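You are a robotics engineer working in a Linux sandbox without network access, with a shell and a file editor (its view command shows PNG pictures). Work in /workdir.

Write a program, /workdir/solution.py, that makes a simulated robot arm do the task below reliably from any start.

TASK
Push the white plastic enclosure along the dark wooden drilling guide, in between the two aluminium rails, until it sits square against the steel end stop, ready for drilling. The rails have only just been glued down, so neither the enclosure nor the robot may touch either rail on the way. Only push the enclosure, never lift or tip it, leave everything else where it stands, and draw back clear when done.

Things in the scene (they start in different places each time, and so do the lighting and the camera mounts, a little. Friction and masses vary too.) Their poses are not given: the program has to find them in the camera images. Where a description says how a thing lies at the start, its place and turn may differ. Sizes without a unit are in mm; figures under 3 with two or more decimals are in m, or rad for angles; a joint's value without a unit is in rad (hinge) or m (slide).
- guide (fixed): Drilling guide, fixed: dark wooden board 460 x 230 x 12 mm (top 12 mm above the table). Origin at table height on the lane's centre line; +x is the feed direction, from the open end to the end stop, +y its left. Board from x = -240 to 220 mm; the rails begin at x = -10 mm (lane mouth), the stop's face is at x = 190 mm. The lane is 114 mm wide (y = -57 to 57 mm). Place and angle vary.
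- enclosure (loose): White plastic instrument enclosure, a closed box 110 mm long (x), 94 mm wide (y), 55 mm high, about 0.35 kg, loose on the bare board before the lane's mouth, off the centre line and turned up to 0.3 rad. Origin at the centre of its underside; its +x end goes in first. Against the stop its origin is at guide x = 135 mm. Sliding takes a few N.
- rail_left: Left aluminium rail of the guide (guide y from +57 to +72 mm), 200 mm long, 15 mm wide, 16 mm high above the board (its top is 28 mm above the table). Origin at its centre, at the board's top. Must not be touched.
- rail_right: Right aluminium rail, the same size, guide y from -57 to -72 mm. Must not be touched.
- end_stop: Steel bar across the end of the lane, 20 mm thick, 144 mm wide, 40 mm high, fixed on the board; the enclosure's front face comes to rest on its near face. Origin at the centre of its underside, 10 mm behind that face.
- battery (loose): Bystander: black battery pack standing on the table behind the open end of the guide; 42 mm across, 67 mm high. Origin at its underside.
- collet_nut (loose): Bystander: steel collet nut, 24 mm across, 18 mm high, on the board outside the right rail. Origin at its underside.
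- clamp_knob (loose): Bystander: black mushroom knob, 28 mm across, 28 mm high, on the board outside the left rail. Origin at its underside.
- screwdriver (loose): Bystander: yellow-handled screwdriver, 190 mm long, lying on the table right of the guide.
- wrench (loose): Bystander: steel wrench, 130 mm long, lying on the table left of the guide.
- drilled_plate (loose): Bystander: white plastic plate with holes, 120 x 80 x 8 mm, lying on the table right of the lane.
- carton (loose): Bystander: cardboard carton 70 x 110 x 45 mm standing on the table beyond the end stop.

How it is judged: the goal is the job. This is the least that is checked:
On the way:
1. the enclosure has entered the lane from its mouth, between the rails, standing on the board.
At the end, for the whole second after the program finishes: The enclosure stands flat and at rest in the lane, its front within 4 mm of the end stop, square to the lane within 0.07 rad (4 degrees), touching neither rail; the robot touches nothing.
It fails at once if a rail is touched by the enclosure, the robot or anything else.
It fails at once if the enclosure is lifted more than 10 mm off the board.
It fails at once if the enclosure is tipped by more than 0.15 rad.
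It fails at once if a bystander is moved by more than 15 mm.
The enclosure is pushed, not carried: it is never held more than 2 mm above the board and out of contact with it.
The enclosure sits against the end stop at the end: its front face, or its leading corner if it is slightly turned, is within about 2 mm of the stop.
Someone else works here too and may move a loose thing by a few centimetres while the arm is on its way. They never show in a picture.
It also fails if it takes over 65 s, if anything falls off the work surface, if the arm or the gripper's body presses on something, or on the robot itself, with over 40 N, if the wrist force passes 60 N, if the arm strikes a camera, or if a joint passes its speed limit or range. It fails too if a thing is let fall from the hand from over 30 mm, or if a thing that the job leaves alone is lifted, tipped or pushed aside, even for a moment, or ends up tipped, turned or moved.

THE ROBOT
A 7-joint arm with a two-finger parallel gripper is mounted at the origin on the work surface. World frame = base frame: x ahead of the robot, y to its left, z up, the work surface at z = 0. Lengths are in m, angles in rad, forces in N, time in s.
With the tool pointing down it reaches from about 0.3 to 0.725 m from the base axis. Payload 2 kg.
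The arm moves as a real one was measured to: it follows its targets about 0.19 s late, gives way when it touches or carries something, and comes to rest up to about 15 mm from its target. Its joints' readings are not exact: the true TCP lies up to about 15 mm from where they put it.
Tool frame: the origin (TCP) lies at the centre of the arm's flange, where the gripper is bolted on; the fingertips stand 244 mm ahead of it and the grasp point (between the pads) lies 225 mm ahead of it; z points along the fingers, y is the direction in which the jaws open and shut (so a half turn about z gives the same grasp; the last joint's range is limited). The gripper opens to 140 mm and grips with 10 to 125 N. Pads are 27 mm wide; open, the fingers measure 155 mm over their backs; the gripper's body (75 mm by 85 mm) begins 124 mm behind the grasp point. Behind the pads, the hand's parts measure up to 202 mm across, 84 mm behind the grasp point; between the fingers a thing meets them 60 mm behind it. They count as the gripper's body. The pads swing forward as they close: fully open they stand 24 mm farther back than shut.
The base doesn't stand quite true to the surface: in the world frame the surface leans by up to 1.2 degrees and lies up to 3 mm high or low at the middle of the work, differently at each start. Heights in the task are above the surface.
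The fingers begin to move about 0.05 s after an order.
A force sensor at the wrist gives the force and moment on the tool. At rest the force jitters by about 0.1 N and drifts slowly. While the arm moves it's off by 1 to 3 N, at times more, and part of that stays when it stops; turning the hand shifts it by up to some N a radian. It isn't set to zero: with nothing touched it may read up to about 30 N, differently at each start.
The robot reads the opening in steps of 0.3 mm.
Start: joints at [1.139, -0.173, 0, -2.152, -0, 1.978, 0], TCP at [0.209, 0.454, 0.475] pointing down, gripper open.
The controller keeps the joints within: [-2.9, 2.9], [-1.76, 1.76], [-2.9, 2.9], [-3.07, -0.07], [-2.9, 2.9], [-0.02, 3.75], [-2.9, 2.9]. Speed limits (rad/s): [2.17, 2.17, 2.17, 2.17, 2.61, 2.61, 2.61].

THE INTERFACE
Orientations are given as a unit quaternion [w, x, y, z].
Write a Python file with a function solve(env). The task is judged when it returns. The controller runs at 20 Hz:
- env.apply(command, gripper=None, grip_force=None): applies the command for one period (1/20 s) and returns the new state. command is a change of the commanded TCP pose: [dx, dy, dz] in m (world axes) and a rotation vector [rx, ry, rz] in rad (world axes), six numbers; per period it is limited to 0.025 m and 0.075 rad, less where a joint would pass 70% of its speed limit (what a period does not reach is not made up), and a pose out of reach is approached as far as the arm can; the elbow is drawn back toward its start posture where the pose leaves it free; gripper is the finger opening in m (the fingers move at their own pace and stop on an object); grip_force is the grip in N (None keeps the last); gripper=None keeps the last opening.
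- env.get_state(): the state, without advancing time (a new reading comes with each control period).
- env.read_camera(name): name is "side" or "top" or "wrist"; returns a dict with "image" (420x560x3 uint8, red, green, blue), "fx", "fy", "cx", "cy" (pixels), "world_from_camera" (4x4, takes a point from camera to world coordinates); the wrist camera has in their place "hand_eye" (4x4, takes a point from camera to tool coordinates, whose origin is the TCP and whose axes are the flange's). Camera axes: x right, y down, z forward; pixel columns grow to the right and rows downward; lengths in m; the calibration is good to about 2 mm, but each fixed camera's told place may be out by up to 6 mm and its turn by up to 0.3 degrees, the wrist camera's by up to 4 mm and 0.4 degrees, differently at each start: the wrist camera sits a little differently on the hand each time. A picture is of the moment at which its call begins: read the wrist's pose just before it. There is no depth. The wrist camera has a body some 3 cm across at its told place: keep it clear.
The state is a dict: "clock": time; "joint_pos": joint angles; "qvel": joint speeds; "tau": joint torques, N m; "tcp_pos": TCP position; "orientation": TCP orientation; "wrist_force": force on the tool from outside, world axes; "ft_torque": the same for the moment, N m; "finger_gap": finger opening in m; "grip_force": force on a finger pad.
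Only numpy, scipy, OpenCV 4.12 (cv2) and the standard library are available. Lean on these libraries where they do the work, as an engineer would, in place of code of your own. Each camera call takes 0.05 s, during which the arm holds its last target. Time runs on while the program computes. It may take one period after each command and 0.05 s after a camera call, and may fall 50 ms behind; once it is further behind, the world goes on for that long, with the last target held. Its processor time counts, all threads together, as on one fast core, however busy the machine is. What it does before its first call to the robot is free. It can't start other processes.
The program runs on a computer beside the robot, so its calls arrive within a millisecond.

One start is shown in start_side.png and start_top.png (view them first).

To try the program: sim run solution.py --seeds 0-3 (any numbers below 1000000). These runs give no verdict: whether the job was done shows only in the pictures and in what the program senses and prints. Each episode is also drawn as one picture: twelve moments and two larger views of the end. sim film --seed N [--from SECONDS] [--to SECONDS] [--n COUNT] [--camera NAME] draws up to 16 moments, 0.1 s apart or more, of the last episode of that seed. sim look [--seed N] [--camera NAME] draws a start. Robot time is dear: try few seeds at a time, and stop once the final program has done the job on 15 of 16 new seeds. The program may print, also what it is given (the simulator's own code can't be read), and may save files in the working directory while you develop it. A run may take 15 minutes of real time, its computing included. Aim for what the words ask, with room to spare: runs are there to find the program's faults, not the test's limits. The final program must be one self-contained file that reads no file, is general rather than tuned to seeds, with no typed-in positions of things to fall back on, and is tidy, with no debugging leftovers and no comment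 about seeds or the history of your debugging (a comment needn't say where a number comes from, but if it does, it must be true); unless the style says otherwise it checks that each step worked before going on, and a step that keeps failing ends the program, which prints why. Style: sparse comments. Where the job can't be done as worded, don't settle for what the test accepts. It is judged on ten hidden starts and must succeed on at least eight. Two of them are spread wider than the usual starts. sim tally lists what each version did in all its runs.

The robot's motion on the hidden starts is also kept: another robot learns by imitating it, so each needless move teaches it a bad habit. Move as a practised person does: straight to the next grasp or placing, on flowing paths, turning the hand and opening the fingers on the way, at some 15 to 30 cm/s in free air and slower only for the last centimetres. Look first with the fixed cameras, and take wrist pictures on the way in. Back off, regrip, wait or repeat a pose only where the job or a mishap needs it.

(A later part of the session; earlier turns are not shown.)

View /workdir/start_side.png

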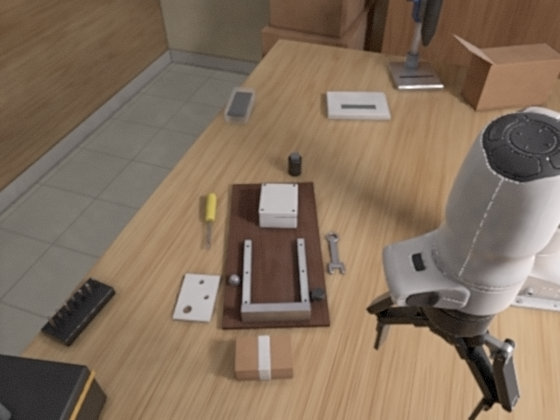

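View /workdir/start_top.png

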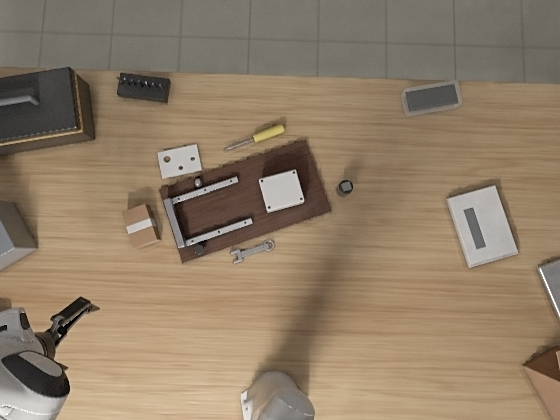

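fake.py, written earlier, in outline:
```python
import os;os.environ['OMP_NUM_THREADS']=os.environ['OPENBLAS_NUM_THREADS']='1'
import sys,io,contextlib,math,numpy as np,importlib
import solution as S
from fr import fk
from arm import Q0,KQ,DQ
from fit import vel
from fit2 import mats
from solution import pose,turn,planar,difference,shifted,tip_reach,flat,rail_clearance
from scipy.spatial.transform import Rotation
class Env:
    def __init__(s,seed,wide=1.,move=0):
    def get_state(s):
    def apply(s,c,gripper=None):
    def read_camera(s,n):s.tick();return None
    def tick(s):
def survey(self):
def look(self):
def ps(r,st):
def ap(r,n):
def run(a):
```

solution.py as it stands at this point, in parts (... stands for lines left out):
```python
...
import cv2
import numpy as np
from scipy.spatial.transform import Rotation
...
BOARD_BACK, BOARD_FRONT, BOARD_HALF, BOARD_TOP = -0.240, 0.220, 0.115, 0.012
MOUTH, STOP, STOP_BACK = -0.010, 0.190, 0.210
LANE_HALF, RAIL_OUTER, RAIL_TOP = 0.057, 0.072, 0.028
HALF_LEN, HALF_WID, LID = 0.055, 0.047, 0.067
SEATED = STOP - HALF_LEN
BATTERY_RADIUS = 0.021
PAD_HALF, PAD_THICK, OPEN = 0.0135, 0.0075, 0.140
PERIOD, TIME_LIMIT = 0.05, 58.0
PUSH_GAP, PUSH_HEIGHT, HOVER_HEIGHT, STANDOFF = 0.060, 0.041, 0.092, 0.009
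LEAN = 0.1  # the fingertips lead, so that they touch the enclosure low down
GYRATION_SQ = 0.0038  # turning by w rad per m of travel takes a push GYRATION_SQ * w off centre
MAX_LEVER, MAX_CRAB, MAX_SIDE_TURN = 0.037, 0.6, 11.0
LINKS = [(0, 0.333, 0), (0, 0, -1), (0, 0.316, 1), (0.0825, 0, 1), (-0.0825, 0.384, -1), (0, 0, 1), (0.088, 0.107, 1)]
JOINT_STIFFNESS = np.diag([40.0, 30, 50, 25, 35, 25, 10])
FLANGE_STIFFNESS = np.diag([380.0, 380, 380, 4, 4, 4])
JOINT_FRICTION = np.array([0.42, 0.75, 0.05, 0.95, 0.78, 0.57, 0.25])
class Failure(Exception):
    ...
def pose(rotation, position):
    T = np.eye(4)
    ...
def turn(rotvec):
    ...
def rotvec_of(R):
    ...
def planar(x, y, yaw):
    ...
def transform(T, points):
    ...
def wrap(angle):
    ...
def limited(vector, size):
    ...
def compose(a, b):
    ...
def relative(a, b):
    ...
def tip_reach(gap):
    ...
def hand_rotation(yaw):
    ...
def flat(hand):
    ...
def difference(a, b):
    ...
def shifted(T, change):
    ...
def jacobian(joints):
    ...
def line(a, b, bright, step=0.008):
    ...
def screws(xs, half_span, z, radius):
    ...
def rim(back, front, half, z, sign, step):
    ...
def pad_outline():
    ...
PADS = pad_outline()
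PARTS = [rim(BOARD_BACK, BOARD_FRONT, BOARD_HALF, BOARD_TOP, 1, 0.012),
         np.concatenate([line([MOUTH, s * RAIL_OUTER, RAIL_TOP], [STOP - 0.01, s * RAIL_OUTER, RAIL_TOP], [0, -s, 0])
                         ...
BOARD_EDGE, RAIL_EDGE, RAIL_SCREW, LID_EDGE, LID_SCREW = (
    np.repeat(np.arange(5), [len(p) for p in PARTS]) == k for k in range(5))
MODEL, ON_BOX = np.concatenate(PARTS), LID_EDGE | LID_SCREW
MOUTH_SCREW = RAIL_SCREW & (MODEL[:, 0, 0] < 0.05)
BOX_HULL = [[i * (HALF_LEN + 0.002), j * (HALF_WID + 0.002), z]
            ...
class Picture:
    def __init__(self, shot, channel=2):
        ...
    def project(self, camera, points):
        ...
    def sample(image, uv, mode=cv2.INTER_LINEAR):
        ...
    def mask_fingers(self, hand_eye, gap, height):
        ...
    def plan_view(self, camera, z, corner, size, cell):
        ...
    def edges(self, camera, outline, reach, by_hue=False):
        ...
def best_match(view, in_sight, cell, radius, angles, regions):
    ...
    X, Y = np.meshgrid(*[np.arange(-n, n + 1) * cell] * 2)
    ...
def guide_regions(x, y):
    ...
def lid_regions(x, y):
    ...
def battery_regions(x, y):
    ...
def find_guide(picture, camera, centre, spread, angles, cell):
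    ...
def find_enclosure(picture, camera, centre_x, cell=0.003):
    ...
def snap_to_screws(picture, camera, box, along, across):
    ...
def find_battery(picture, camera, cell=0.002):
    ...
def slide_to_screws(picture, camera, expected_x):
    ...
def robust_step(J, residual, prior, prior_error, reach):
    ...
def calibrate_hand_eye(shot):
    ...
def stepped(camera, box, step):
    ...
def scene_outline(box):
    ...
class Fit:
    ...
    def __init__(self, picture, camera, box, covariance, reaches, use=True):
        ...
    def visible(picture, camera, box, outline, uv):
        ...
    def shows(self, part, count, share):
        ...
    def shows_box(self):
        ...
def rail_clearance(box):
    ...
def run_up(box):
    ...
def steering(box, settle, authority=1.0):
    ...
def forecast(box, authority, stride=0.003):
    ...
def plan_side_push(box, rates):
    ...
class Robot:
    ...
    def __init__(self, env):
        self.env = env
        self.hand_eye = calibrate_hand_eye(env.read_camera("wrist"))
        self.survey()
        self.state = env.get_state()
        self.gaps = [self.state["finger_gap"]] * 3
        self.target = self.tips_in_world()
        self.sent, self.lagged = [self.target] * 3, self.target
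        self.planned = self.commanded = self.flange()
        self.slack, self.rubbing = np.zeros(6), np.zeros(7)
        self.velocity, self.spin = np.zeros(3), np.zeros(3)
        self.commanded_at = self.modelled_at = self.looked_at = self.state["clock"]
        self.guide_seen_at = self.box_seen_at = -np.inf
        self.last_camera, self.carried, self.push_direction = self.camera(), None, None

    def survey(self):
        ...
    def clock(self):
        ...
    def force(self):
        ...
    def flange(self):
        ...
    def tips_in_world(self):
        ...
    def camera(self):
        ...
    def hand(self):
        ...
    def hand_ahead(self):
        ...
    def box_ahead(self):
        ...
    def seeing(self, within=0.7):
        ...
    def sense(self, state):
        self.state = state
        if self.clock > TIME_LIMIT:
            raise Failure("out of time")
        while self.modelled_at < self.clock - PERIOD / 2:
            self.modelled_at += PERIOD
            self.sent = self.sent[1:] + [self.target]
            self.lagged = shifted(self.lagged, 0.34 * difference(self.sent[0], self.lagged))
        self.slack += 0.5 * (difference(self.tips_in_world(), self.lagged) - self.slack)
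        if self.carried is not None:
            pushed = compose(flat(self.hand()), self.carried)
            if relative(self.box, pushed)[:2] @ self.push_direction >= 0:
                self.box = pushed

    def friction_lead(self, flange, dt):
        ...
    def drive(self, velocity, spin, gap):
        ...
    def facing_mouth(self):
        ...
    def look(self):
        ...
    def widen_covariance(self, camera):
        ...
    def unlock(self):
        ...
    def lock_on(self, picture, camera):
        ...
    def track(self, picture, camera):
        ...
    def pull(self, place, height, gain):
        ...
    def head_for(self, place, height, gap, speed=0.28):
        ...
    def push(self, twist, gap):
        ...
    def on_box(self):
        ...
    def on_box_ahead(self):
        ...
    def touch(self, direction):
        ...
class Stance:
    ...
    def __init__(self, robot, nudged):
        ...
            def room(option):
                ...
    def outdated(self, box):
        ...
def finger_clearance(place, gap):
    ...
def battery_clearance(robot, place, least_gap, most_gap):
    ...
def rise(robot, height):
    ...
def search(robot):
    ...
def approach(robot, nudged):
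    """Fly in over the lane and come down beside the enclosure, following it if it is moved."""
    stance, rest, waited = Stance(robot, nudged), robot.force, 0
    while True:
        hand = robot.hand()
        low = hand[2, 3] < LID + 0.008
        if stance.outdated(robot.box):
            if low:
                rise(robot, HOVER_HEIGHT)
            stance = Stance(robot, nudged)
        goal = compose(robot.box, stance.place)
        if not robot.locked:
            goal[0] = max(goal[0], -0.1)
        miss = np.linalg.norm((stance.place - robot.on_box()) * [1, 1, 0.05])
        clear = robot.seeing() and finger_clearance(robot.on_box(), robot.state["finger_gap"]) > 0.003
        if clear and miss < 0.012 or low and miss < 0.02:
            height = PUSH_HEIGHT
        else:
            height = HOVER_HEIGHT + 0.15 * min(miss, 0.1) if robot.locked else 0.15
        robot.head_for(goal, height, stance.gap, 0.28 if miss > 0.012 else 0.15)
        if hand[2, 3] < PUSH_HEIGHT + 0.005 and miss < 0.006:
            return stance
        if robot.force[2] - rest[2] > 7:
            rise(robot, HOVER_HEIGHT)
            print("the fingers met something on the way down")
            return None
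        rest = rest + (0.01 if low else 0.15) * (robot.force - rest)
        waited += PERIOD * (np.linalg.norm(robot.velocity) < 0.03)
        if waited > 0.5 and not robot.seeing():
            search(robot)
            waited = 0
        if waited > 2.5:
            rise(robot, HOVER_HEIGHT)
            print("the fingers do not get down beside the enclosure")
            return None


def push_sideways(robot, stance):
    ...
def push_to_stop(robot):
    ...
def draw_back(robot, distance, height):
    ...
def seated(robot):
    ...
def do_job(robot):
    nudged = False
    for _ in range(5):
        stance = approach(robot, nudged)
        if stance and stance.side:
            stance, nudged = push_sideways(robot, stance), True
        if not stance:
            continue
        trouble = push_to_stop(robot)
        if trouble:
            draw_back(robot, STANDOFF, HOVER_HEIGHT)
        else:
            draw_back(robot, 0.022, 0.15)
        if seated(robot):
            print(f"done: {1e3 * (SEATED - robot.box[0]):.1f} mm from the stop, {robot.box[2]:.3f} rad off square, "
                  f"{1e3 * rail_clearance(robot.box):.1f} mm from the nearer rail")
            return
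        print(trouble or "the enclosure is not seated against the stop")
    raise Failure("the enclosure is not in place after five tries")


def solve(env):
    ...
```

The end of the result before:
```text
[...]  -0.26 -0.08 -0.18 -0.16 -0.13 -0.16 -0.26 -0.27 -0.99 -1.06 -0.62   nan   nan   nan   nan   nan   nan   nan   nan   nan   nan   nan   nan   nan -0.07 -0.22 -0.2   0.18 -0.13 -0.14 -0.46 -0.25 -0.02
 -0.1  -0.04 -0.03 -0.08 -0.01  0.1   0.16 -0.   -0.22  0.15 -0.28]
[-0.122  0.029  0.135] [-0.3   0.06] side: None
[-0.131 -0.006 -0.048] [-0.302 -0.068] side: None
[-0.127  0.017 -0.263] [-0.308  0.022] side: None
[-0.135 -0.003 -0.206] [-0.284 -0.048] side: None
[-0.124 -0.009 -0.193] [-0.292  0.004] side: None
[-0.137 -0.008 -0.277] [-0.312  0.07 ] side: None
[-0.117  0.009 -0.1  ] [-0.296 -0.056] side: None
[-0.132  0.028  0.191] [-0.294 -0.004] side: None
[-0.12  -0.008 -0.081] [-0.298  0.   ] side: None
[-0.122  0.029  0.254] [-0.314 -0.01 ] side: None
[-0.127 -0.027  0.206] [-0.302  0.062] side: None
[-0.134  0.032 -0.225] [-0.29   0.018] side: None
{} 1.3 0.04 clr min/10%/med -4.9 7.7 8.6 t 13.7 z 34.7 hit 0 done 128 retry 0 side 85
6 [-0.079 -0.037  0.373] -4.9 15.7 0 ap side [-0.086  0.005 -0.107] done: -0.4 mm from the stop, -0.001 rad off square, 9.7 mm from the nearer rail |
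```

```bash
cd /workdir; python3 - <<'E'
s=open('solution.py').read()
def rep(a,b):
    global s
    assert s.count(a)==1,(s.count(a),a)
    s=s.replace(a,b)
rep('''                self.box = pushed
''','''                self.box = pushed
        self.least_clearance = min(self.least_clearance, rail_clearance(self.box))
''')
rep("        self.guide_seen_at = self.box_seen_at = -np.inf\n","        self.guide_seen_at = self.box_seen_at = -np.inf\n        self.least_clearance = np.inf\n")
rep('f"{1e3 * rail_clearance(robot.box):.1f} mm from the nearer rail")','f"never nearer than {1e3 * robot.least_clearance:.1f} mm to a rail")')
rep('''        if stance.outdated(robot.box):
''','''        if stance.outdated(robot.box):
            print("the enclosure is not where it was; following it")
''')
open('solution.py','w').write(s)
E
sed -n '1,36p;340,900p' solution.py; awk 'length>120' solution.py; python3 -m pyflakes solution.py
```

```text
"""Push the enclosure down the drilling guide to the end stop, steered by the wrist camera.

Two spread fingertips push on the back face and steer. If the enclosure stands too far off for
that, one pad first pushes it in from the side. Poses are in the guide's frame, lengths in m;
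"box" is the enclosure's (x, y, yaw).
"""
import cv2
import numpy as np
from scipy.spatial.transform import Rotation

cv2.setNumThreads(1)

BOARD_BACK, BOARD_FRONT, BOARD_HALF, BOARD_TOP = -0.240, 0.220, 0.115, 0.012
MOUTH, STOP, STOP_BACK = -0.010, 0.190, 0.210
LANE_HALF, RAIL_OUTER, RAIL_TOP = 0.057, 0.072, 0.028
HALF_LEN, HALF_WID, LID = 0.055, 0.047, 0.067
SEATED = STOP - HALF_LEN
BATTERY_RADIUS = 0.021
PAD_HALF, PAD_THICK, OPEN = 0.0135, 0.0075, 0.140

PERIOD, TIME_LIMIT = 0.05, 58.0
PUSH_GAP, PUSH_HEIGHT, HOVER_HEIGHT, STANDOFF = 0.060, 0.041, 0.092, 0.009
LEAN = 0.1  # the fingertips lead, so that they touch the enclosure low down
GYRATION_SQ = 0.0038  # turning by w rad per m of travel takes a push GYRATION_SQ * w off centre
MAX_LEVER, MAX_CRAB, MAX_SIDE_TURN = 0.037, 0.6, 11.0

LINKS = [(0, 0.333, 0), (0, 0, -1), (0, 0.316, 1), (0.0825, 0, 1), (-0.0825, 0.384, -1), (0, 0, 1), (0.088, 0.107, 1)]
JOINT_STIFFNESS = np.diag([40.0, 30, 50, 25, 35, 25, 10])
FLANGE_STIFFNESS = np.diag([380.0, 380, 380, 4, 4, 4])
JOINT_FRICTION = np.array([0.42, 0.75, 0.05, 0.95, 0.78, 0.57, 0.25])


class Failure(Exception):
    pass


        sharp = ((camera[:3, 3] - outline[:, 0]) * outline[:, 2]).sum(1) > 0
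        return uncovered & (sharp | ~(RAIL_EDGE | LID_EDGE))

    def shows(self, part, count, share):
        return self.agree[part].sum() >= max(count, share * self.in_sight[part].sum())

    def shows_box(self):
        return self.shows(ON_BOX, 14, 0.7) and self.shows(LID_SCREW, 7, 0.6) and self.shows(LID_EDGE, 5, 0)


# Pushing mechanics

def rail_clearance(box):
    """Least sideways gap between a rail and the part of the enclosure that has reached the mouth."""
    x, y, yaw = box
    c, s, gap = np.cos(yaw), np.sin(yaw), np.inf
    for side in (1, -1):
        middle_x, middle_y = x - side * HALF_WID * s, y + side * HALF_WID * c
        start = max(-HALF_LEN, (MOUTH - 0.003 - middle_x) / c)
        if start <= HALF_LEN:
            gap = min(gap, *(LANE_HALF - side * (middle_y + t * s) for t in (start, HALF_LEN)))
    return gap


def run_up(box):
    return MOUTH - HALF_LEN - 0.008 - box[0]


def steering(box, settle, authority=1.0):
    """Sideways travel and turn per m pushed that centre the box by the mouth, with both tips on it."""
    distance = max(0.7 * run_up(box), settle)
    crab, rate = -box[1] / distance - box[2] / 2, -box[2] / distance
    demand = max(abs(GYRATION_SQ * rate + HALF_LEN * crab) / MAX_LEVER, abs(crab) / MAX_CRAB)
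    scale = 1 / max(1, demand / authority)
    return crab * scale, rate * scale


def forecast(box, authority, stride=0.003):
    """Least rail clearance to expect when pushing on from here."""
    (x, y, yaw), least = box, np.inf
    for _ in range(int((max(run_up(box), 0) + 0.04) / stride)):
        crab, rate = steering((x, y, yaw), 0.017, authority)
        c, s = np.cos(yaw), np.sin(yaw)
        x, y, yaw = x + stride * (c - crab * s), y + stride * (s + crab * c), yaw + stride * rate
        least = min(least, rail_clearance((x, y, yaw)))
    return least


def plan_side_push(box, rates):
    """The sideways travel, and turn per m of it, that leave the least for the steering to do."""
    arm = GYRATION_SQ / HALF_LEN + max(run_up(box), 0) / 2
    weights = np.array([[1, arm], [0.3, 0], [0, 0.3 * 0.07]])
    error, effects = weights @ box[1:], weights @ np.array([np.ones_like(rates), rates])
    travel = -error @ effects / (effects ** 2).sum(0)
    best = np.linalg.norm(error[:, None] + effects * travel, axis=0).argmin()
    return travel[best], rates[best]


class Robot:
    """Drives the fingertips in the guide's frame and keeps track of the guide and the enclosure."""

    def __init__(self, env):
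        self.env = env
        self.hand_eye = calibrate_hand_eye(env.read_camera("wrist"))
        self.survey()
        self.state = env.get_state()
        self.gaps = [self.state["finger_gap"]] * 3
        self.target = self.tips_in_world()
        self.sent, self.lagged = [self.target] * 3, self.target
        self.planned = self.commanded = self.flange()
        self.slack, self.rubbing = np.zeros(6), np.zeros(7)
        self.velocity, self.spin = np.zeros(3), np.zeros(3)
        self.commanded_at = self.modelled_at = self.looked_at = self.state["clock"]
        self.guide_seen_at = self.box_seen_at = -np.inf
        self.least_clearance = np.inf
        self.last_camera, self.carried, self.push_direction = self.camera(), None, None

    def survey(self):
        covariance = np.diag([0.02, 0.02, 0.005, 0.01, 0.01, 0.05, 0.01, 0.01, 0.1]) ** 2
        for _ in range(3):
            shot = self.env.read_camera("top")
            picture, mount = Picture(shot), np.array(shot["world_from_camera"])
            camera = find_guide(picture, mount, (0.55, 0), (0.25, 0.35), np.radians(np.arange(0, 360, 5)), 0.006)
            fit = Fit(picture, camera, find_enclosure(picture, camera, -0.12), covariance, (4, 3, 2))
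            if fit.shows(~ON_BOX, 60, 0.4) and fit.shows(LID_EDGE, 12, 0.5):
                self.from_world, self.box = fit.camera @ np.linalg.inv(mount), fit.box
                self.battery = find_battery(Picture(shot, channel=0), fit.camera)
                self.unlock()
                return
        raise Failure("the guide and the enclosure are not found in the top picture")

    @property
    def clock(self):
        return self.state["clock"]

    @property
    def force(self):
        return self.from_world[:3, :3] @ self.state["wrist_force"]

    def flange(self):
        return pose(Rotation.from_quat(self.state["orientation"], scalar_first=True).as_matrix(),
                    self.state["tcp_pos"])

    def tips_in_world(self):
        return self.flange() @ pose(np.eye(3), [0, 0, tip_reach(self.state["finger_gap"])])

    def camera(self):
        return self.from_world @ self.flange() @ self.hand_eye

    def hand(self):
        return self.from_world @ self.tips_in_world()

    def hand_ahead(self):
        """Where the fingertips will be once the arm has caught up with its target."""
        return self.from_world @ shifted(self.target, self.slack)

    def box_ahead(self):
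        return self.box if self.carried is None else compose(flat(self.hand_ahead()), self.carried)

    def seeing(self, within=0.7):
        return self.clock - min(self.guide_seen_at, self.box_seen_at) < within

    def sense(self, state):
        self.state = state
        if self.clock > TIME_LIMIT:
            raise Failure("out of time")
        while self.modelled_at < self.clock - PERIOD / 2:
            self.modelled_at += PERIOD
            self.sent = self.sent[1:] + [self.target]
            self.lagged = shifted(self.lagged, 0.34 * difference(self.sent[0], self.lagged))
        self.slack += 0.5 * (difference(self.tips_in_world(), self.lagged) - self.slack)
        if self.carried is not None:
            pushed = compose(flat(self.hand()), self.carried)
            if relative(self.box, pushed)[:2] @ self.push_direction >= 0:
                self.box = pushed
        self.least_clearance = min(self.least_clearance, rail_clearance(self.box))

    def friction_lead(self, flange, dt):
        """The offset of the target that overcomes each joint's dry friction the way it is to turn."""
        J = jacobian(self.state["joint_pos"])
        inverse = np.linalg.pinv(J, rcond=0.02)
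        travel = inverse @ difference(flange, self.planned) + (np.eye(7) - inverse @ J) @ self.state["qvel"] * dt
        self.planned, self.rubbing = flange, np.clip(self.rubbing + travel / 0.001, -1, 1)
        return J @ np.linalg.solve(J.T @ FLANGE_STIFFNESS @ J + JOINT_STIFFNESS, JOINT_FRICTION * self.rubbing)

    def drive(self, velocity, spin, gap):
        """One period at this fingertip velocity and spin, with a wrist picture when one is due."""
        dt = np.clip(self.clock + PERIOD - self.commanded_at, PERIOD, 2 * PERIOD)
        self.commanded_at = self.clock + PERIOD
        self.velocity += limited(velocity - self.velocity, 0.9 * dt)
        self.spin += limited(spin - self.spin, 4.0 * dt)
        self.gaps = self.gaps[1:] + [self.gaps[-1] + np.clip(gap - self.gaps[-1], -0.18 * dt, 0.18 * dt)]
        to_world = self.from_world[:3, :3].T
        self.target = shifted(self.target, np.append(limited(to_world @ self.velocity * dt, 0.022),
                                                     limited(to_world @ self.spin * dt, 0.074)))
        flange = self.target @ pose(np.eye(3), [0, 0, -tip_reach(self.gaps[-1])])
        wanted = difference(shifted(flange, self.friction_lead(flange, dt)), self.commanded)
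        command = np.append(limited(wanted[:3], 0.0249), limited(wanted[3:], 0.0749))
        self.commanded = shifted(self.commanded, command)
        self.sense(self.env.apply(command, gripper=self.gaps[0]))
        if self.clock - self.looked_at > 3.5 * PERIOD and (self.locked or self.facing_mouth()):
            self.look()

    def facing_mouth(self):
        """Whether both rails' open ends should be in the wrist picture, ahead of the fingers."""
        ends = [[x, y, RAIL_TOP] for x in (MOUTH, MOUTH + 0.04) for y in (RAIL_OUTER, -RAIL_OUTER)]
        x, y, z = transform(np.linalg.inv(self.camera()), ends).T
        return (abs(x / z) < 0.65).all() and (y / z < 0.05).all() and (y / z > -0.6).all()

    def look(self):
        self.sense(self.env.get_state())
        self.looked_at, camera = self.clock, self.camera()
        picture = Picture(self.env.read_camera("wrist"))
        picture.mask_fingers(self.hand_eye, self.state["finger_gap"], self.hand()[2, 3])
        self.widen_covariance(camera)
        fit = self.track(picture, camera) if self.locked else self.lock_on(picture, camera)
        if fit:
            self.from_world = fit.camera @ np.linalg.inv(camera) @ self.from_world
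            self.box, self.covariance = fit.box, fit.covariance
            if self.carried is not None:
                self.carried = relative(flat(self.hand()), self.box)
        self.last_camera = self.camera()
        self.sense(self.env.get_state())

    def widen_covariance(self, camera):
        moved = camera[:3, 3] - self.last_camera[:3, 3]
        distance = np.linalg.norm(moved)
        angle = np.linalg.norm(rotvec_of(camera[:3, :3] @ self.last_camera[:3, :3].T))
        F = np.eye(9)
        F[:3, 3:6] = np.cross(np.eye(3), moved).T
        noise = [0.0004 + 0.03 * distance + 0.01 * angle] * 3 + [0.001 + 0.05 * distance + 0.03 * angle] * 3
        self.covariance = F @ self.covariance @ F.T + np.diag(noise + [0.004, 0.004, 0.04]) ** 2

    def unlock(self):
        self.locked = False
        self.covariance = np.diag([0.012, 0.012, 0.012, 0.02, 0.02, 0.03, 0.005, 0.005, 0.05]) ** 2

    def lock_on(self, picture, camera):
        along = camera[0, 3]
        camera = find_guide(picture, camera, (0, 0), (0.04, 0.05), (-0.05, 0, 0.05), 0.004)
        camera = Fit(picture, camera, self.box, self.covariance, (10, 6, 3), ~ON_BOX & ~RAIL_SCREW).camera
        fit = Fit(picture, slide_to_screws(picture, camera, along), self.box, self.covariance, (4, 3), ~ON_BOX)
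        self.locked = fit.shows(~ON_BOX, 35, 0.5) and fit.shows(RAIL_SCREW, 0, 0.6) and fit.shows(MOUTH_SCREW, 11, 0)
        return fit if self.locked else None

    def track(self, picture, camera):
        fit = max((Fit(picture, camera, self.box, self.covariance, reaches) for reaches in ((4, 3, 3), (12, 6, 3))),
                  key=lambda f: f.agree.sum())
        if not fit.shows_box():
            camera = Fit(picture, camera, self.box, self.covariance, (10, 4), ~ON_BOX).camera
            if run_up(self.box) > -0.02:
                guess = find_enclosure(picture, camera, self.box[0])
            else:
                guess = snap_to_screws(picture, camera, self.box, 0.04, 0.004)
            fit = Fit(picture, camera, guess, self.covariance, (6, 4, 3))
        box_seen = fit.shows_box()
        if not box_seen:
            fit = Fit(picture, camera, self.box, self.covariance, (3,), ~ON_BOX)
        if not fit.shows(~ON_BOX, 6, 0.25):
            return None
        self.guide_seen_at = self.clock
        if box_seen:
            self.box_seen_at = self.clock
        return fit

    def pull(self, place, height, gain):
        """Velocity and spin toward a place (x, y, yaw) and height, turning the way the last joint allows."""
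        hand, joints = self.hand_ahead(), self.state["joint_pos"]
        goal, yaw = np.append(place[:2], height), flat(hand)[2]
        x, y, _ = transform(np.linalg.inv(self.from_world), goal)
        free_turn = joints[6] + np.arctan2(y, x) - joints[0]
        yaw_error = wrap(place[2] - yaw)
        if abs(yaw_error) > np.pi / 2:
            yaw_error = free_turn - wrap(free_turn - yaw_error)
        tilt_error = rotvec_of(hand_rotation(yaw) @ hand[:3, :3].T)
        return gain * (goal - hand[:3, 3]), gain * (tilt_error + [0, 0, yaw_error])

    def head_for(self, place, height, gap, speed=0.28):
        velocity, spin = self.pull(place, height, 4.0)
        braking = np.sqrt(2 * 0.5 * np.linalg.norm(velocity) / 4.0)
        self.drive(limited(velocity, min(speed, braking)), limited(spin, 1.45), gap)

    def push(self, twist, gap):
        """Move the hand as one with the box, at a twist (forward, sideways, turn) in the box's frame."""
        box, hand = self.box_ahead(), flat(self.hand_ahead())
        velocity, spin = self.pull(hand, PUSH_HEIGHT, 1.5)
        velocity += turn([0, 0, box[2]]) @ [*twist[:2], 0] + np.cross([0, 0, twist[2]], [*(hand - box)[:2], 0])
        skew = wrap(box[2] - hand[2])
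        spin[2] += twist[2] + 2.0 * (skew - np.clip(skew, -0.02, 0.02))
        self.drive(velocity, spin, gap)

    def on_box(self):
        return relative(self.box, flat(self.hand()))

    def on_box_ahead(self):
        return relative(self.box_ahead(), flat(self.hand_ahead()))

    def touch(self, direction):
        """From here on the box is expected to go along with the hand, in this direction of its own."""
        if self.carried is None:
            self.carried, self.push_direction = relative(flat(self.hand()), self.box), direction


# The job

class Stance:
    """Where the hand stands, in the box's frame, to push from behind (side 0) or from one side."""

    def __init__(self, robot, nudged):
        self.box = box = robot.box
        travel, self.rate = plan_side_push(box, np.linspace(-MAX_SIDE_TURN, MAX_SIDE_TURN, 45))
        if nudged:
            steerable = forecast(box, 0.8) > 0.006
        else:
            steerable = forecast(box, 0.7) > 0.008 and abs(box[2]) < 0.1 + 5 * max(run_up(box), 0)
        if steerable or run_up(box) < -0.03 or abs(travel) < 0.002:
            def room(option):
                place, gap = option
                return min(battery_clearance(robot, compose(box, place), gap, gap), 0.005)

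            options = [(np.array([-HALF_LEN - PAD_HALF - standoff, 0, 0]), gap)
                       for gap in (PUSH_GAP, 0.076, 0.04, 0.02) for standoff in (STANDOFF, 0.005)]
            self.side, (self.place, self.gap) = 0, max(options, key=room)
        else:
            self.side, self.gap = -np.sign(travel), OPEN
            self.place = np.array([np.clip(0.0033 * self.rate, -0.036, 0.036),
                                   self.side * (HALF_WID + STANDOFF + 0.003 - OPEN / 2), 0])

    def outdated(self, box):
        return np.linalg.norm((box - self.box) * [1, 1, 0.1]) > 0.012


def finger_clearance(place, gap):
    """Least distance in plan from the pads, at a place in the box's frame, to the enclosure."""
    pads = [[i * PAD_HALF, j * (gap / 2 + t), 0] for i in (1, -1) for j in (1, -1) for t in (0, PAD_THICK)]
    return (abs(transform(planar(*place), pads)[:, :2]) - [HALF_LEN, HALF_WID]).max(1).min()


def battery_clearance(robot, place, least_gap, most_gap):
    """Least distance in plan from the battery to the pads, over a range of openings."""
    x, y, _ = abs(relative(place, robot.battery))
    across = max(least_gap / 2 - y, y - most_gap / 2 - PAD_THICK, 0)
    return np.hypot(max(x - PAD_HALF - 0.004, 0), across) - BATTERY_RADIUS


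def rise(robot, height):
    place = flat(robot.hand_ahead())
    while robot.hand()[2, 3] < height - 0.012:
        robot.head_for(place, height, robot.gaps[-1])


def search(robot):
    """Look the guide over from higher up until both it and the enclosure are seen again."""
    rise(robot, HOVER_HEIGHT)
    for x in (-0.2, -0.04, -0.2):
        deadline = robot.clock + 1.5
        while robot.clock < deadline:
            robot.head_for(np.array([x, 0, 0]), 0.18, robot.gaps[-1])
            if robot.seeing():
                return
        robot.unlock()
    raise Failure("the wrist camera does not find the guide and the enclosure")


def approach(robot, nudged):
    """Fly in over the lane and come down beside the enclosure, following it if it is moved."""
    stance, rest, waited = Stance(robot, nudged), robot.force, 0
    while True:
        hand = robot.hand()
        low = hand[2, 3] < LID + 0.008
        if stance.outdated(robot.box):
            print("the enclosure is not where it was; following it")
            if low:
                rise(robot, HOVER_HEIGHT)
            stance = Stance(robot, nudged)
        goal = compose(robot.box, stance.place)
        if not robot.locked:
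            goal[0] = max(goal[0], -0.1)
        miss = np.linalg.norm((stance.place - robot.on_box()) * [1, 1, 0.05])
        clear = robot.seeing() and finger_clearance(robot.on_box(), robot.state["finger_gap"]) > 0.003
        if clear and miss < 0.012 or low and miss < 0.02:
            height = PUSH_HEIGHT
        else:
            height = HOVER_HEIGHT + 0.15 * min(miss, 0.1) if robot.locked else 0.15
        robot.head_for(goal, height, stance.gap, 0.28 if miss > 0.012 else 0.15)
        if hand[2, 3] < PUSH_HEIGHT + 0.005 and miss < 0.006:
            return stance
        if robot.force[2] - rest[2] > 7:
            rise(robot, HOVER_HEIGHT)
            print("the fingers met something on the way down")
            return None
        rest = rest + (0.01 if low else 0.15) * (robot.force - rest)
        waited += PERIOD * (np.linalg.norm(robot.velocity) < 0.03)
        if waited > 0.5 and not robot.seeing():
            search(robot)
            waited = 0
        if waited > 2.5:
            rise(robot, HOVER_HEIGHT)
            print("the fingers do not get down beside the enclosure")
            return None


def push_sideways(robot, stance):
    """Push with the inside of one pad, then slip back behind the enclosure. Returns the next stance."""
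    side, deadline = stance.side, robot.clock + 5
    rates = np.clip(stance.rate + np.linspace(-3, 3, 13), -MAX_SIDE_TURN, MAX_SIDE_TURN)
    while robot.clock < deadline and robot.seeing():
        if side * robot.on_box()[1] + OPEN / 2 - HALF_WID < 0.001:
            robot.touch((0, -side))
        box = robot.box_ahead()
        travel, rate = plan_side_push(box, rates)
        if -side * travel < 0.0015 or rail_clearance(box + [0, -side * 0.004, 0]) < min(0.004, rail_clearance(box)):
            break
        near_rails = run_up(box) < HALF_WID * abs(box[2]) + 0.005
        speed = -side * np.clip(3 * abs(travel), 0.015, 0.015 if near_rails else 0.05 / (1 + 0.05 * abs(rate)))
        engaged = robot.carried is not None or side * robot.on_box_ahead()[1] < HALF_WID - OPEN / 2
        robot.push([0, speed, speed * rate * engaged], OPEN)
    behind, deadline = -HALF_LEN - PAD_HALF - STANDOFF, robot.clock + 4
    cramped = battery_clearance(robot, compose(robot.box, [behind, 0, 0]), PUSH_GAP, OPEN) < 0.005
    while robot.clock < deadline:
        place, gap = robot.on_box(), robot.state["finger_gap"]
        free = gap / 2 - HALF_WID - abs(place[1]) > 0.002 or place[0] < -HALF_LEN - PAD_HALF
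        if free:
            robot.carried = None
        past = finger_clearance(place, PUSH_GAP) > 0.001
        if cramped and free:
            break
        if past and gap < PUSH_GAP + 0.012 and abs(place[1]) < 0.005:
            following = Stance(robot, True)
            if following.side == 0:
                return following
            break
        goal = compose(robot.box, [behind if free else place[0], 0, 0])
        opening = PUSH_GAP if past else OPEN - 0.022 * (abs(place[1]) < 0.006)
        robot.head_for(goal, PUSH_HEIGHT, min(opening, robot.gaps[-1]), 0.2)
    robot.carried = None
    rise(robot, HOVER_HEIGHT)
    return None


def push_to_stop(robot):
    """Steer the enclosure down the lane. Returns what went wrong, or None once it bears on the stop."""
    sliding, speed, deadline = robot.force[0], 0.03, robot.clock + 15
    while robot.clock < deadline:
        place, gap = robot.on_box(), robot.gaps[-1]
        if finger_clearance(place, gap) < 0.001:
            robot.touch((1, 0))
        elif finger_clearance(place, gap) > 0.004:
            robot.carried = None
        if battery_clearance(robot, flat(robot.hand()), 0, OPEN) > 0.005:
            gap = PUSH_GAP
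        box, resistance = robot.box_ahead(), sliding - robot.force[0]
        if robot.box[0] < SEATED - 0.008:
            sliding += 0.08 * (robot.force[0] - sliding)
            if resistance > 9:
                return "the enclosure is blocked"
        elif resistance > 4:
            return None
        if not robot.seeing():
            return "the enclosure or the guide is lost from view"
        if abs(place[1]) > 0.012 or abs(place[2]) > 0.2:
            return "the fingers have slipped on the enclosure"
        if run_up(box) < 0.015 and forecast(box, 1.0) < 0.003:
            return "the enclosure would come too near a rail"
        aligned = all(abs(y) + HALF_LEN * abs(yaw) < 0.003 for _, y, yaw in (box, robot.box))
        wanted = 0.09 if aligned and robot.carried is not None else 0.035
        speed = min(np.clip(wanted, speed - 0.005, speed + 0.005), 0.018 + 2.2 * max(SEATED - 0.003 - box[0], 0))
        crab, rate = steering(box, 0.003 + 0.35 * speed)
        if robot.carried is None and finger_clearance(robot.on_box_ahead(), gap) > 0:
            crab, rate = -robot.on_box_ahead()[1] / 0.008, 0
        elif box[0] > SEATED - 0.002:
            crab, rate = 0, 0
        robot.push(speed * np.array([1, crab, rate]), gap)
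    return "the enclosure did not reach the stop"


def draw_back(robot, distance, height):
    """Leave the back face level, so as not to drag it up, then rise."""
    gap, deadline, goal = robot.gaps[-1], robot.clock + 2, flat(robot.hand_ahead())
    while finger_clearance(robot.on_box(), gap) < 0.002 and robot.clock < deadline:
        goal = compose(robot.box, [-HALF_LEN - PAD_HALF - distance, robot.on_box()[1], 0])
        robot.head_for(goal, PUSH_HEIGHT, gap, 0.1)
    robot.carried = None
    while robot.hand()[2, 3] < height - 0.006 and robot.clock < deadline + 2:
        robot.head_for(goal, height, gap, 0.22)


def seated(robot):
    x, _, yaw = robot.box
    return robot.seeing() and SEATED - x < 0.002 and abs(yaw) < 0.035 and rail_clearance(robot.box) > 0.002


def do_job(robot):
    nudged = False
    for _ in range(5):
        stance = approach(robot, nudged)
        if stance and stance.side:
            stance, nudged = push_sideways(robot, stance), True
        if not stance:
            continue
        trouble = push_to_stop(robot)
        if trouble:
            draw_back(robot, STANDOFF, HOVER_HEIGHT)
        else:
            draw_back(robot, 0.022, 0.15)
        if seated(robot):
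            print(f"done: {1e3 * (SEATED - robot.box[0]):.1f} mm from the stop, {robot.box[2]:.3f} rad off square, "
                  f"never nearer than {1e3 * robot.least_clearance:.1f} mm to a rail")
            return
        print(trouble or "the enclosure is not seated against the stop")
    raise Failure("the enclosure is not in place after five tries")


def solve(env):
    try:
        do_job(Robot(env))
    except Failure as failure:
        print("stopped:", failure)
```

```bash
cd /workdir; python3 - <<'E'
s=open('solution.py').read()
def rep(a,b):
    global s
    assert s.count(a)==1,(s.count(a),a)
    s=s.replace(a,b)
rep("clear = robot.seeing() and","clear = robot.seeing(0.3) and")
rep("if aligned and robot.carried is not None else","if aligned and robot.carried is not None and robot.seeing(0.3) else")
rep("if cramped and free:","if cramped and abs(place[1]) < 0.012:")
rep("[behind if free else place[0], 0, 0]","[behind if free and not cramped else place[0], 0, 0]")
rep("            camera = find_guide(picture, mount, (0.55, 0), (0.25, 0.35), np.radians(np.arange(0, 360, 5)), 0.006)\n            fit = Fit(picture, camera, find_enclosure(picture, camera, -0.12), covariance, (4, 3, 2))",
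"            camera = find_guide(picture, mount, *WORK_AREA, np.radians(np.arange(0, 360, 5)), 0.006)\n            box = find_enclosure(picture, camera, (BOARD_BACK + MOUTH) / 2)\n            fit = Fit(picture, camera, box, covariance, (4, 3, 2))")
rep("PERIOD, TIME_LIMIT","WORK_AREA = (0.55, 0), (0.25, 0.35)  # centre and half size of the part of the table that is searched\nPERIOD, TIME_LIMIT")
rep("        self.gaps = [self.state","        # The target is the fingertips' pose in the world; delayed and smoothed, it says where they should be by now.\n        self.gaps = [self.state")
rep("LINKS = [","# The arm's links (offset, length, twist in quarter turns), springs and dry friction.\nLINKS = [")
s=s.replace("carried","contact")
open('solution.py','w').write(s)
E
sed -i 's/carried/contact/g' hook.py fake.py; awk 'length>120' solution.py; python3 -c "
from fake import *
batch(32,1.3,.035,1)"; sim run solution.py --seeds 100-107 | grep -v drawn
```

```text
{} 1.3 0.035 clr min/10%/med 7.2 7.8 8.4 t 13.5 z 35.1 hit 0 done 32 retry 0 side 20
seed 100: ran (14.55 s)
  peaks (forces smoothed over 0.04 s; joint_speed as a share of its limit): {'wrist_N': 5.79, 'joint_speed': 0.32}
  printed:
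    done: 0.4 mm from the stop, -0.001 rad off square, never nearer than 7.6 mm to a rail
seed 101: ran (14.5 s)
  peaks (forces smoothed over 0.04 s; joint_speed as a share of its limit): {'wrist_N': 5.53, 'joint_speed': 0.32}
  printed:
    done: 0.2 mm from the stop, -0.000 rad off square, never nearer than 8.6 mm to a rail
seed 102: ran (12.05 s)
  peaks (forces smoothed over 0.04 s; joint_speed as a share of its limit): {'wrist_N': 6.11, 'joint_speed': 0.33}
  printed:
    done: 0.2 mm from the stop, 0.001 rad off square, never nearer than 7.9 mm to a rail
seed 103: ran (13.4 s)
  peaks (forces smoothed over 0.04 s; joint_speed as a share of its limit): {'wrist_N': 5.14, 'joint_speed': 0.32}
  printed:
    done: -0.1 mm from the stop, -0.000 rad off square, never nearer than 8.8 mm to a rail
seed 104: ran (12.75 s)
  peaks (forces smoothed over 0.04 s; joint_speed as a share of its limit): {'wrist_N': 6.3, 'joint_speed': 0.34}
  printed:
    done: 0.1 mm from the stop, 0.001 rad off square, never nearer than 7.6 mm to a rail
seed 105: ran (12.75 s)
  peaks (forces smoothed over 0.04 s; joint_speed as a share of its limit): {'wrist_N': 6.24, 'joint_speed': 0.32}
  printed:
    done: 0.0 mm from the stop, 0.001 rad off square, never nearer than 7.5 mm to a rail
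seed 106: ran (14.35 s)
  peaks (forces smoothed over 0.04 s; joint_speed as a share of its limit): {'wrist_N': 6.43, 'joint_speed': 0.32}
  printed:
    done: -0.1 mm from the stop, -0.000 rad off square, never nearer than 8.1 mm to a rail
seed 107: ran (13.45 s)
  peaks (forces smoothed over 0.04 s; joint_speed as a share of its limit): {'wrist_N': 6.55, 'joint_speed': 0.33}
  printed:
    done: 0.5 mm from the stop, 0.001 rad off square, never nearer than 7.4 mm to a rail
8 run
```

```bash
cd /workdir; sim run solution.py --seeds 108-115 | grep -v drawn; sim tally | tail -3; python3 - <<'E'
import glob,cv2,numpy as np,os
ims=[]
for s in range(100,116):
    f=max(glob.glob('pics/film_*_%d.png'%s),key=os.path.getmtime);im=cv2.imread(f)[675:1000,60:510].copy();cv2.putText(im,str(s),(5,320),0,.8,(0,255,255),2);ims.append(im)
cv2.imwrite('z.png',np.vstack([np.hstack(ims[i:i+4]) for i in range(0,16,4)]))
E
sim film --seed 100 --from 2.5 --to 10 --n 16 --camera wrist
```

View /workdir/z.png

```text
seed 108: ran (13.65 s)
  peaks (forces smoothed over 0.04 s; joint_speed as a share of its limit): {'wrist_N': 6.9, 'joint_speed': 0.32}
  printed:
    done: 0.2 mm from the stop, 0.000 rad off square, never nearer than 7.5 mm to a rail
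seed 109: ran (12.95 s)
  peaks (forces smoothed over 0.04 s; joint_speed as a share of its limit): {'wrist_N': 5.95, 'joint_speed': 0.33}
  printed:
    done: 0.1 mm from the stop, -0.000 rad off square, never nearer than 7.8 mm to a rail
seed 110: ran (13.6 s)
  peaks (forces smoothed over 0.04 s; joint_speed as a share of its limit): {'wrist_N': 6.62, 'joint_speed': 0.32}
  printed:
    done: 0.1 mm from the stop, 0.001 rad off square, never nearer than 7.9 mm to a rail
seed 111: ran (13.0 s)
  peaks (forces smoothed over 0.04 s; joint_speed as a share of its limit): {'wrist_N': 6.16, 'joint_speed': 0.32}
  printed:
    done: 0.1 mm from the stop, 0.001 rad off square, never nearer than 8.0 mm to a rail
seed 112: ran (13.6 s)
  peaks (forces smoothed over 0.04 s; joint_speed as a share of its limit): {'wrist_N': 6.21, 'joint_speed': 0.33}
  printed:
    done: 0.2 mm from the stop, 0.002 rad off square, never nearer than 8.6 mm to a rail
seed 113: ran (14.25 s)
  peaks (forces smoothed over 0.04 s; joint_speed as a share of its limit): {'wrist_N': 7.43, 'joint_speed': 0.32}
  printed:
    done: -0.0 mm from the stop, 0.001 rad off square, never nearer than 5.8 mm to a rail
seed 114: ran (13.2 s)
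  peaks (forces smoothed over 0.04 s; joint_speed as a share of its limit): {'wrist_N': 5.98, 'joint_speed': 0.43}
  printed:
    done: -0.3 mm from the stop, -0.001 rad off square, never nearer than 7.0 mm to a rail
seed 115: ran (13.65 s)
  peaks (forces smoothed over 0.04 s; joint_speed as a share of its limit): {'wrist_N': 5.23, 'joint_speed': 0.32}
  printed:
    done: 0.0 mm from the stop, 0.000 rad off square, never nearer than 8.9 mm to a rail
8 run
version 7, dev.py: 8 runs, on seeds 3-8,10-11; peak wrist force 7 N, highest fall 0 mm, largest shift of a thing to be left alone 0 mm
version 8, dev.py: 6 runs, on seeds 12-17; peak wrist force 6 N, highest fall 0 mm, largest shift of a thing to be left alone 0 mm
version 9, solution.py as it stands: 16 runs, on seeds 100-115; peak wrist force 7 N, highest fall 0 mm, largest shift of a thing to be left alone 0 mm
picture: /workdir/pics/part_0_100.png
```

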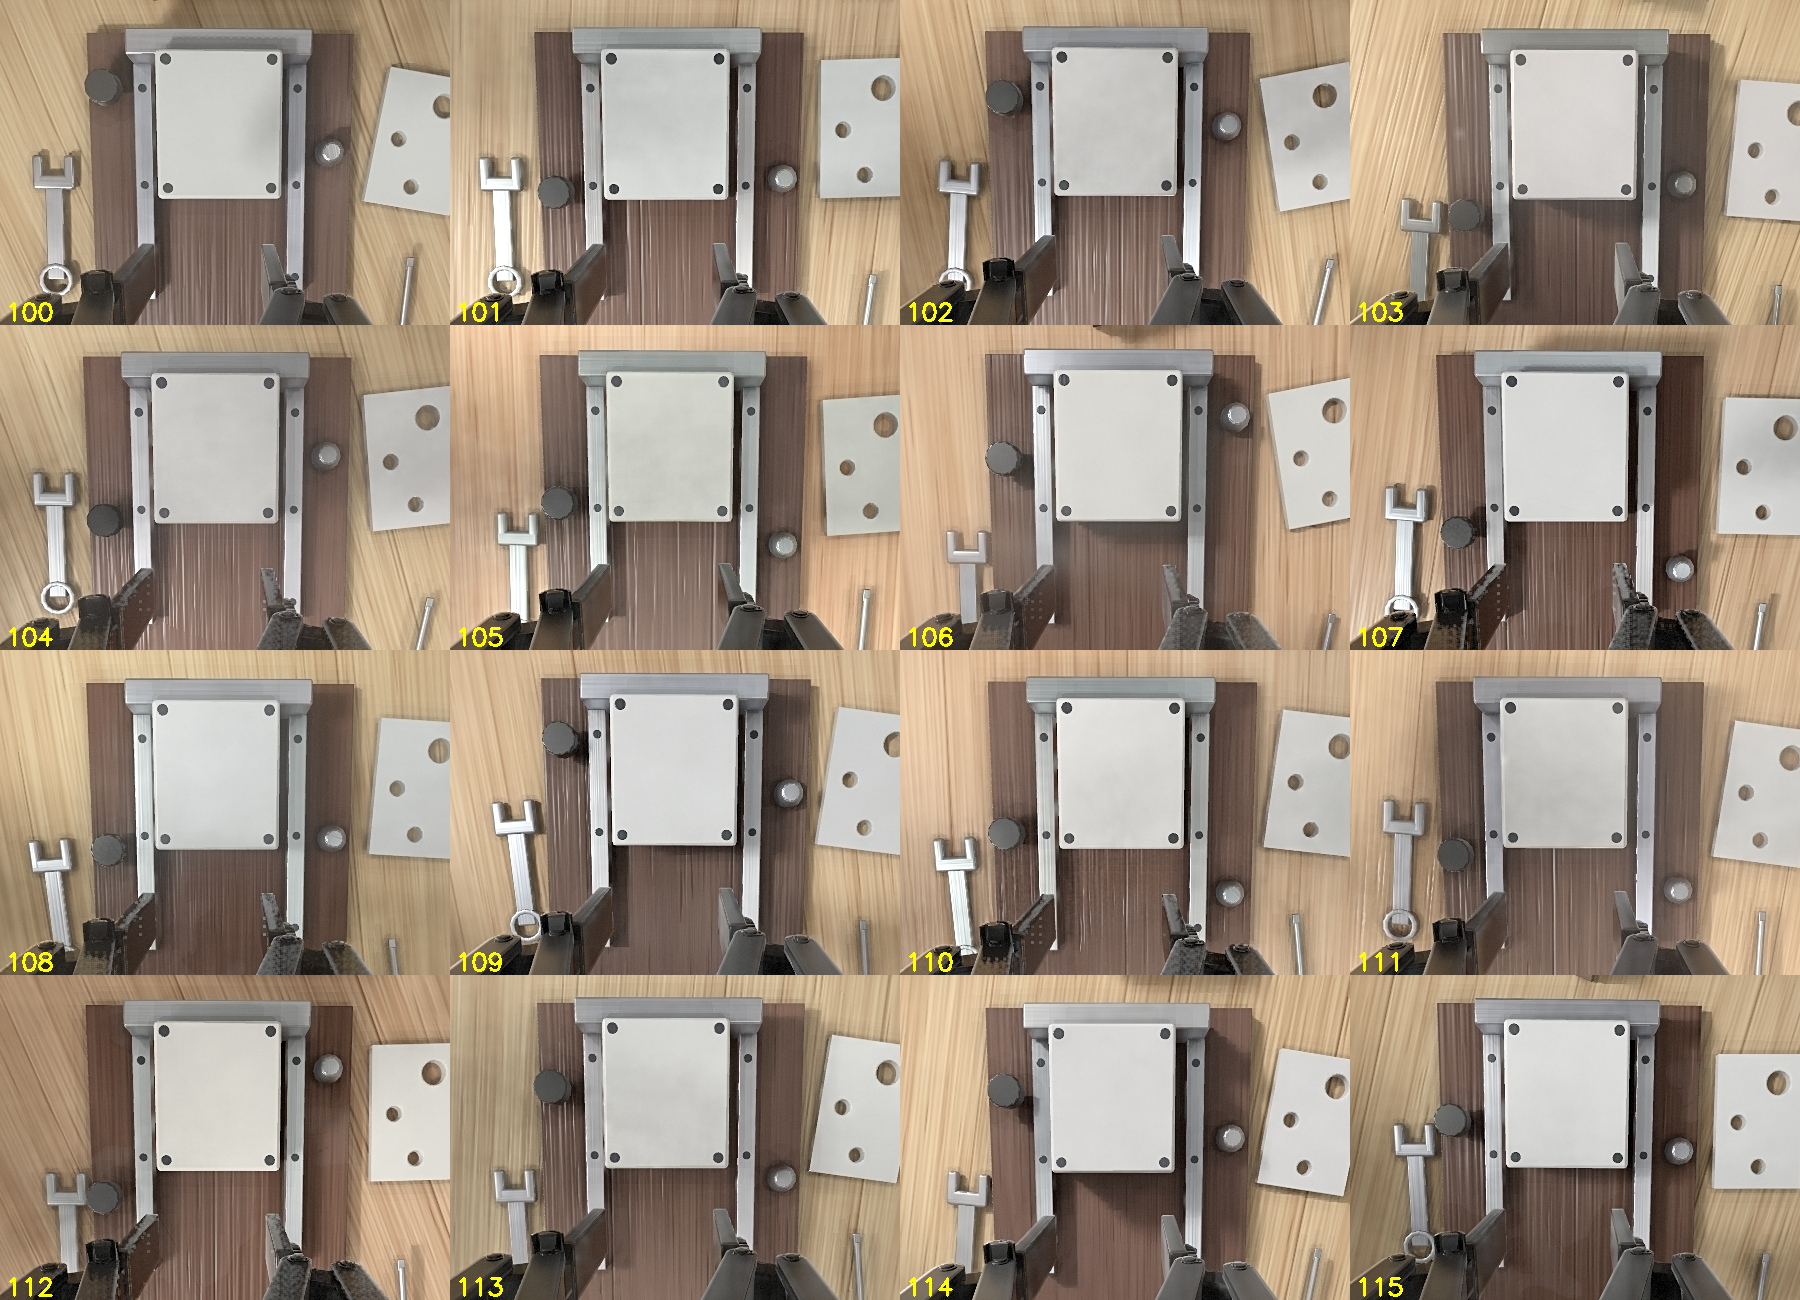

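View /workdir/pics/part_0_100.png

```bash
cd /workdir; mkdir -p scratch; for f in *.py *.npy *.png d r; do case $f in solution.py|start_*) ;; *) mv $f scratch/;; esac; done; rm -rf __pycache__; ls; grep -n "import\|open(" solution.py; sim tally | tail -1
```

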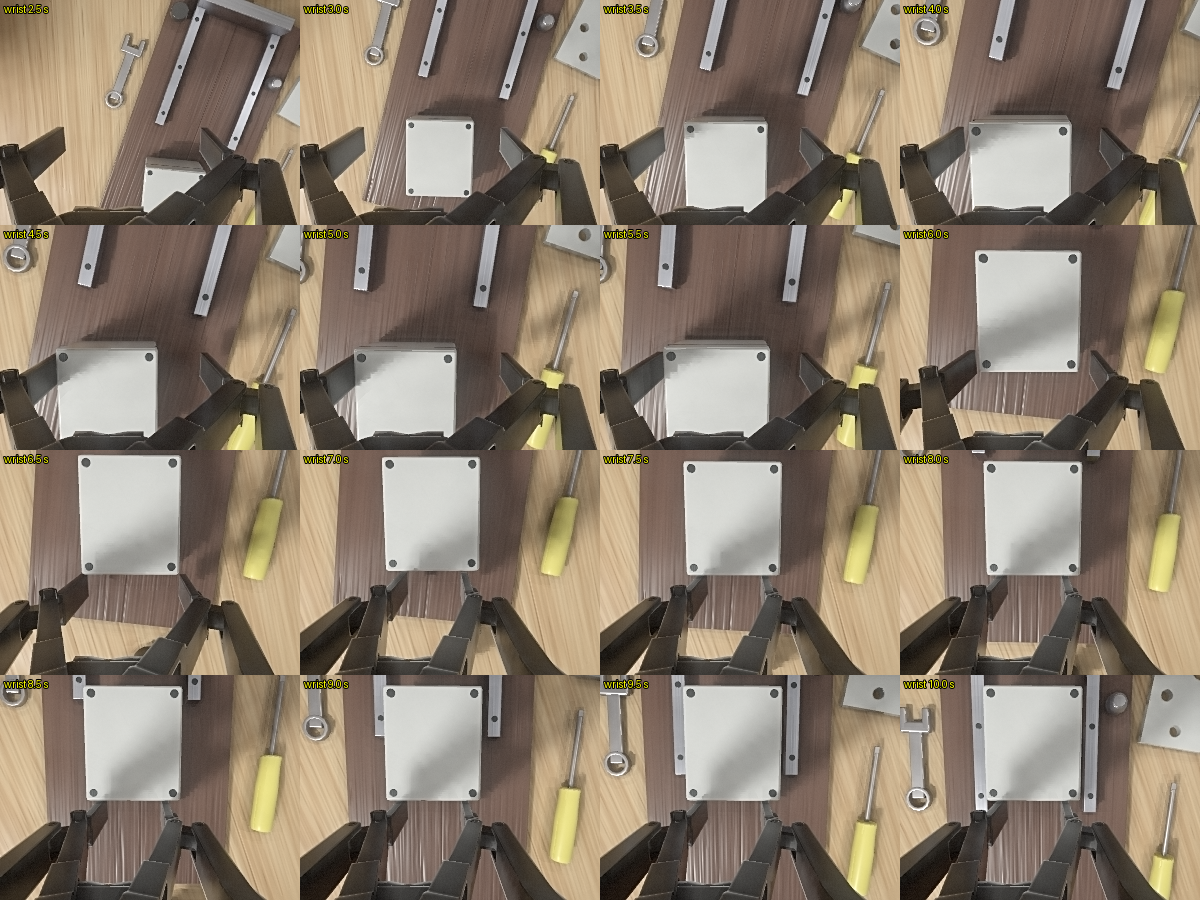

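```text
pics
scratch
solution.py
start_side.png
start_top.png
7:import cv2
8:import numpy as np
9:from scipy.spatial.transform import Rotation
version 9, solution.py as it stands: 16 runs, on seeds 100-115; peak wrist force 7 N, highest fall 0 mm, largest shift of a thing to be left alone 0 mm
```

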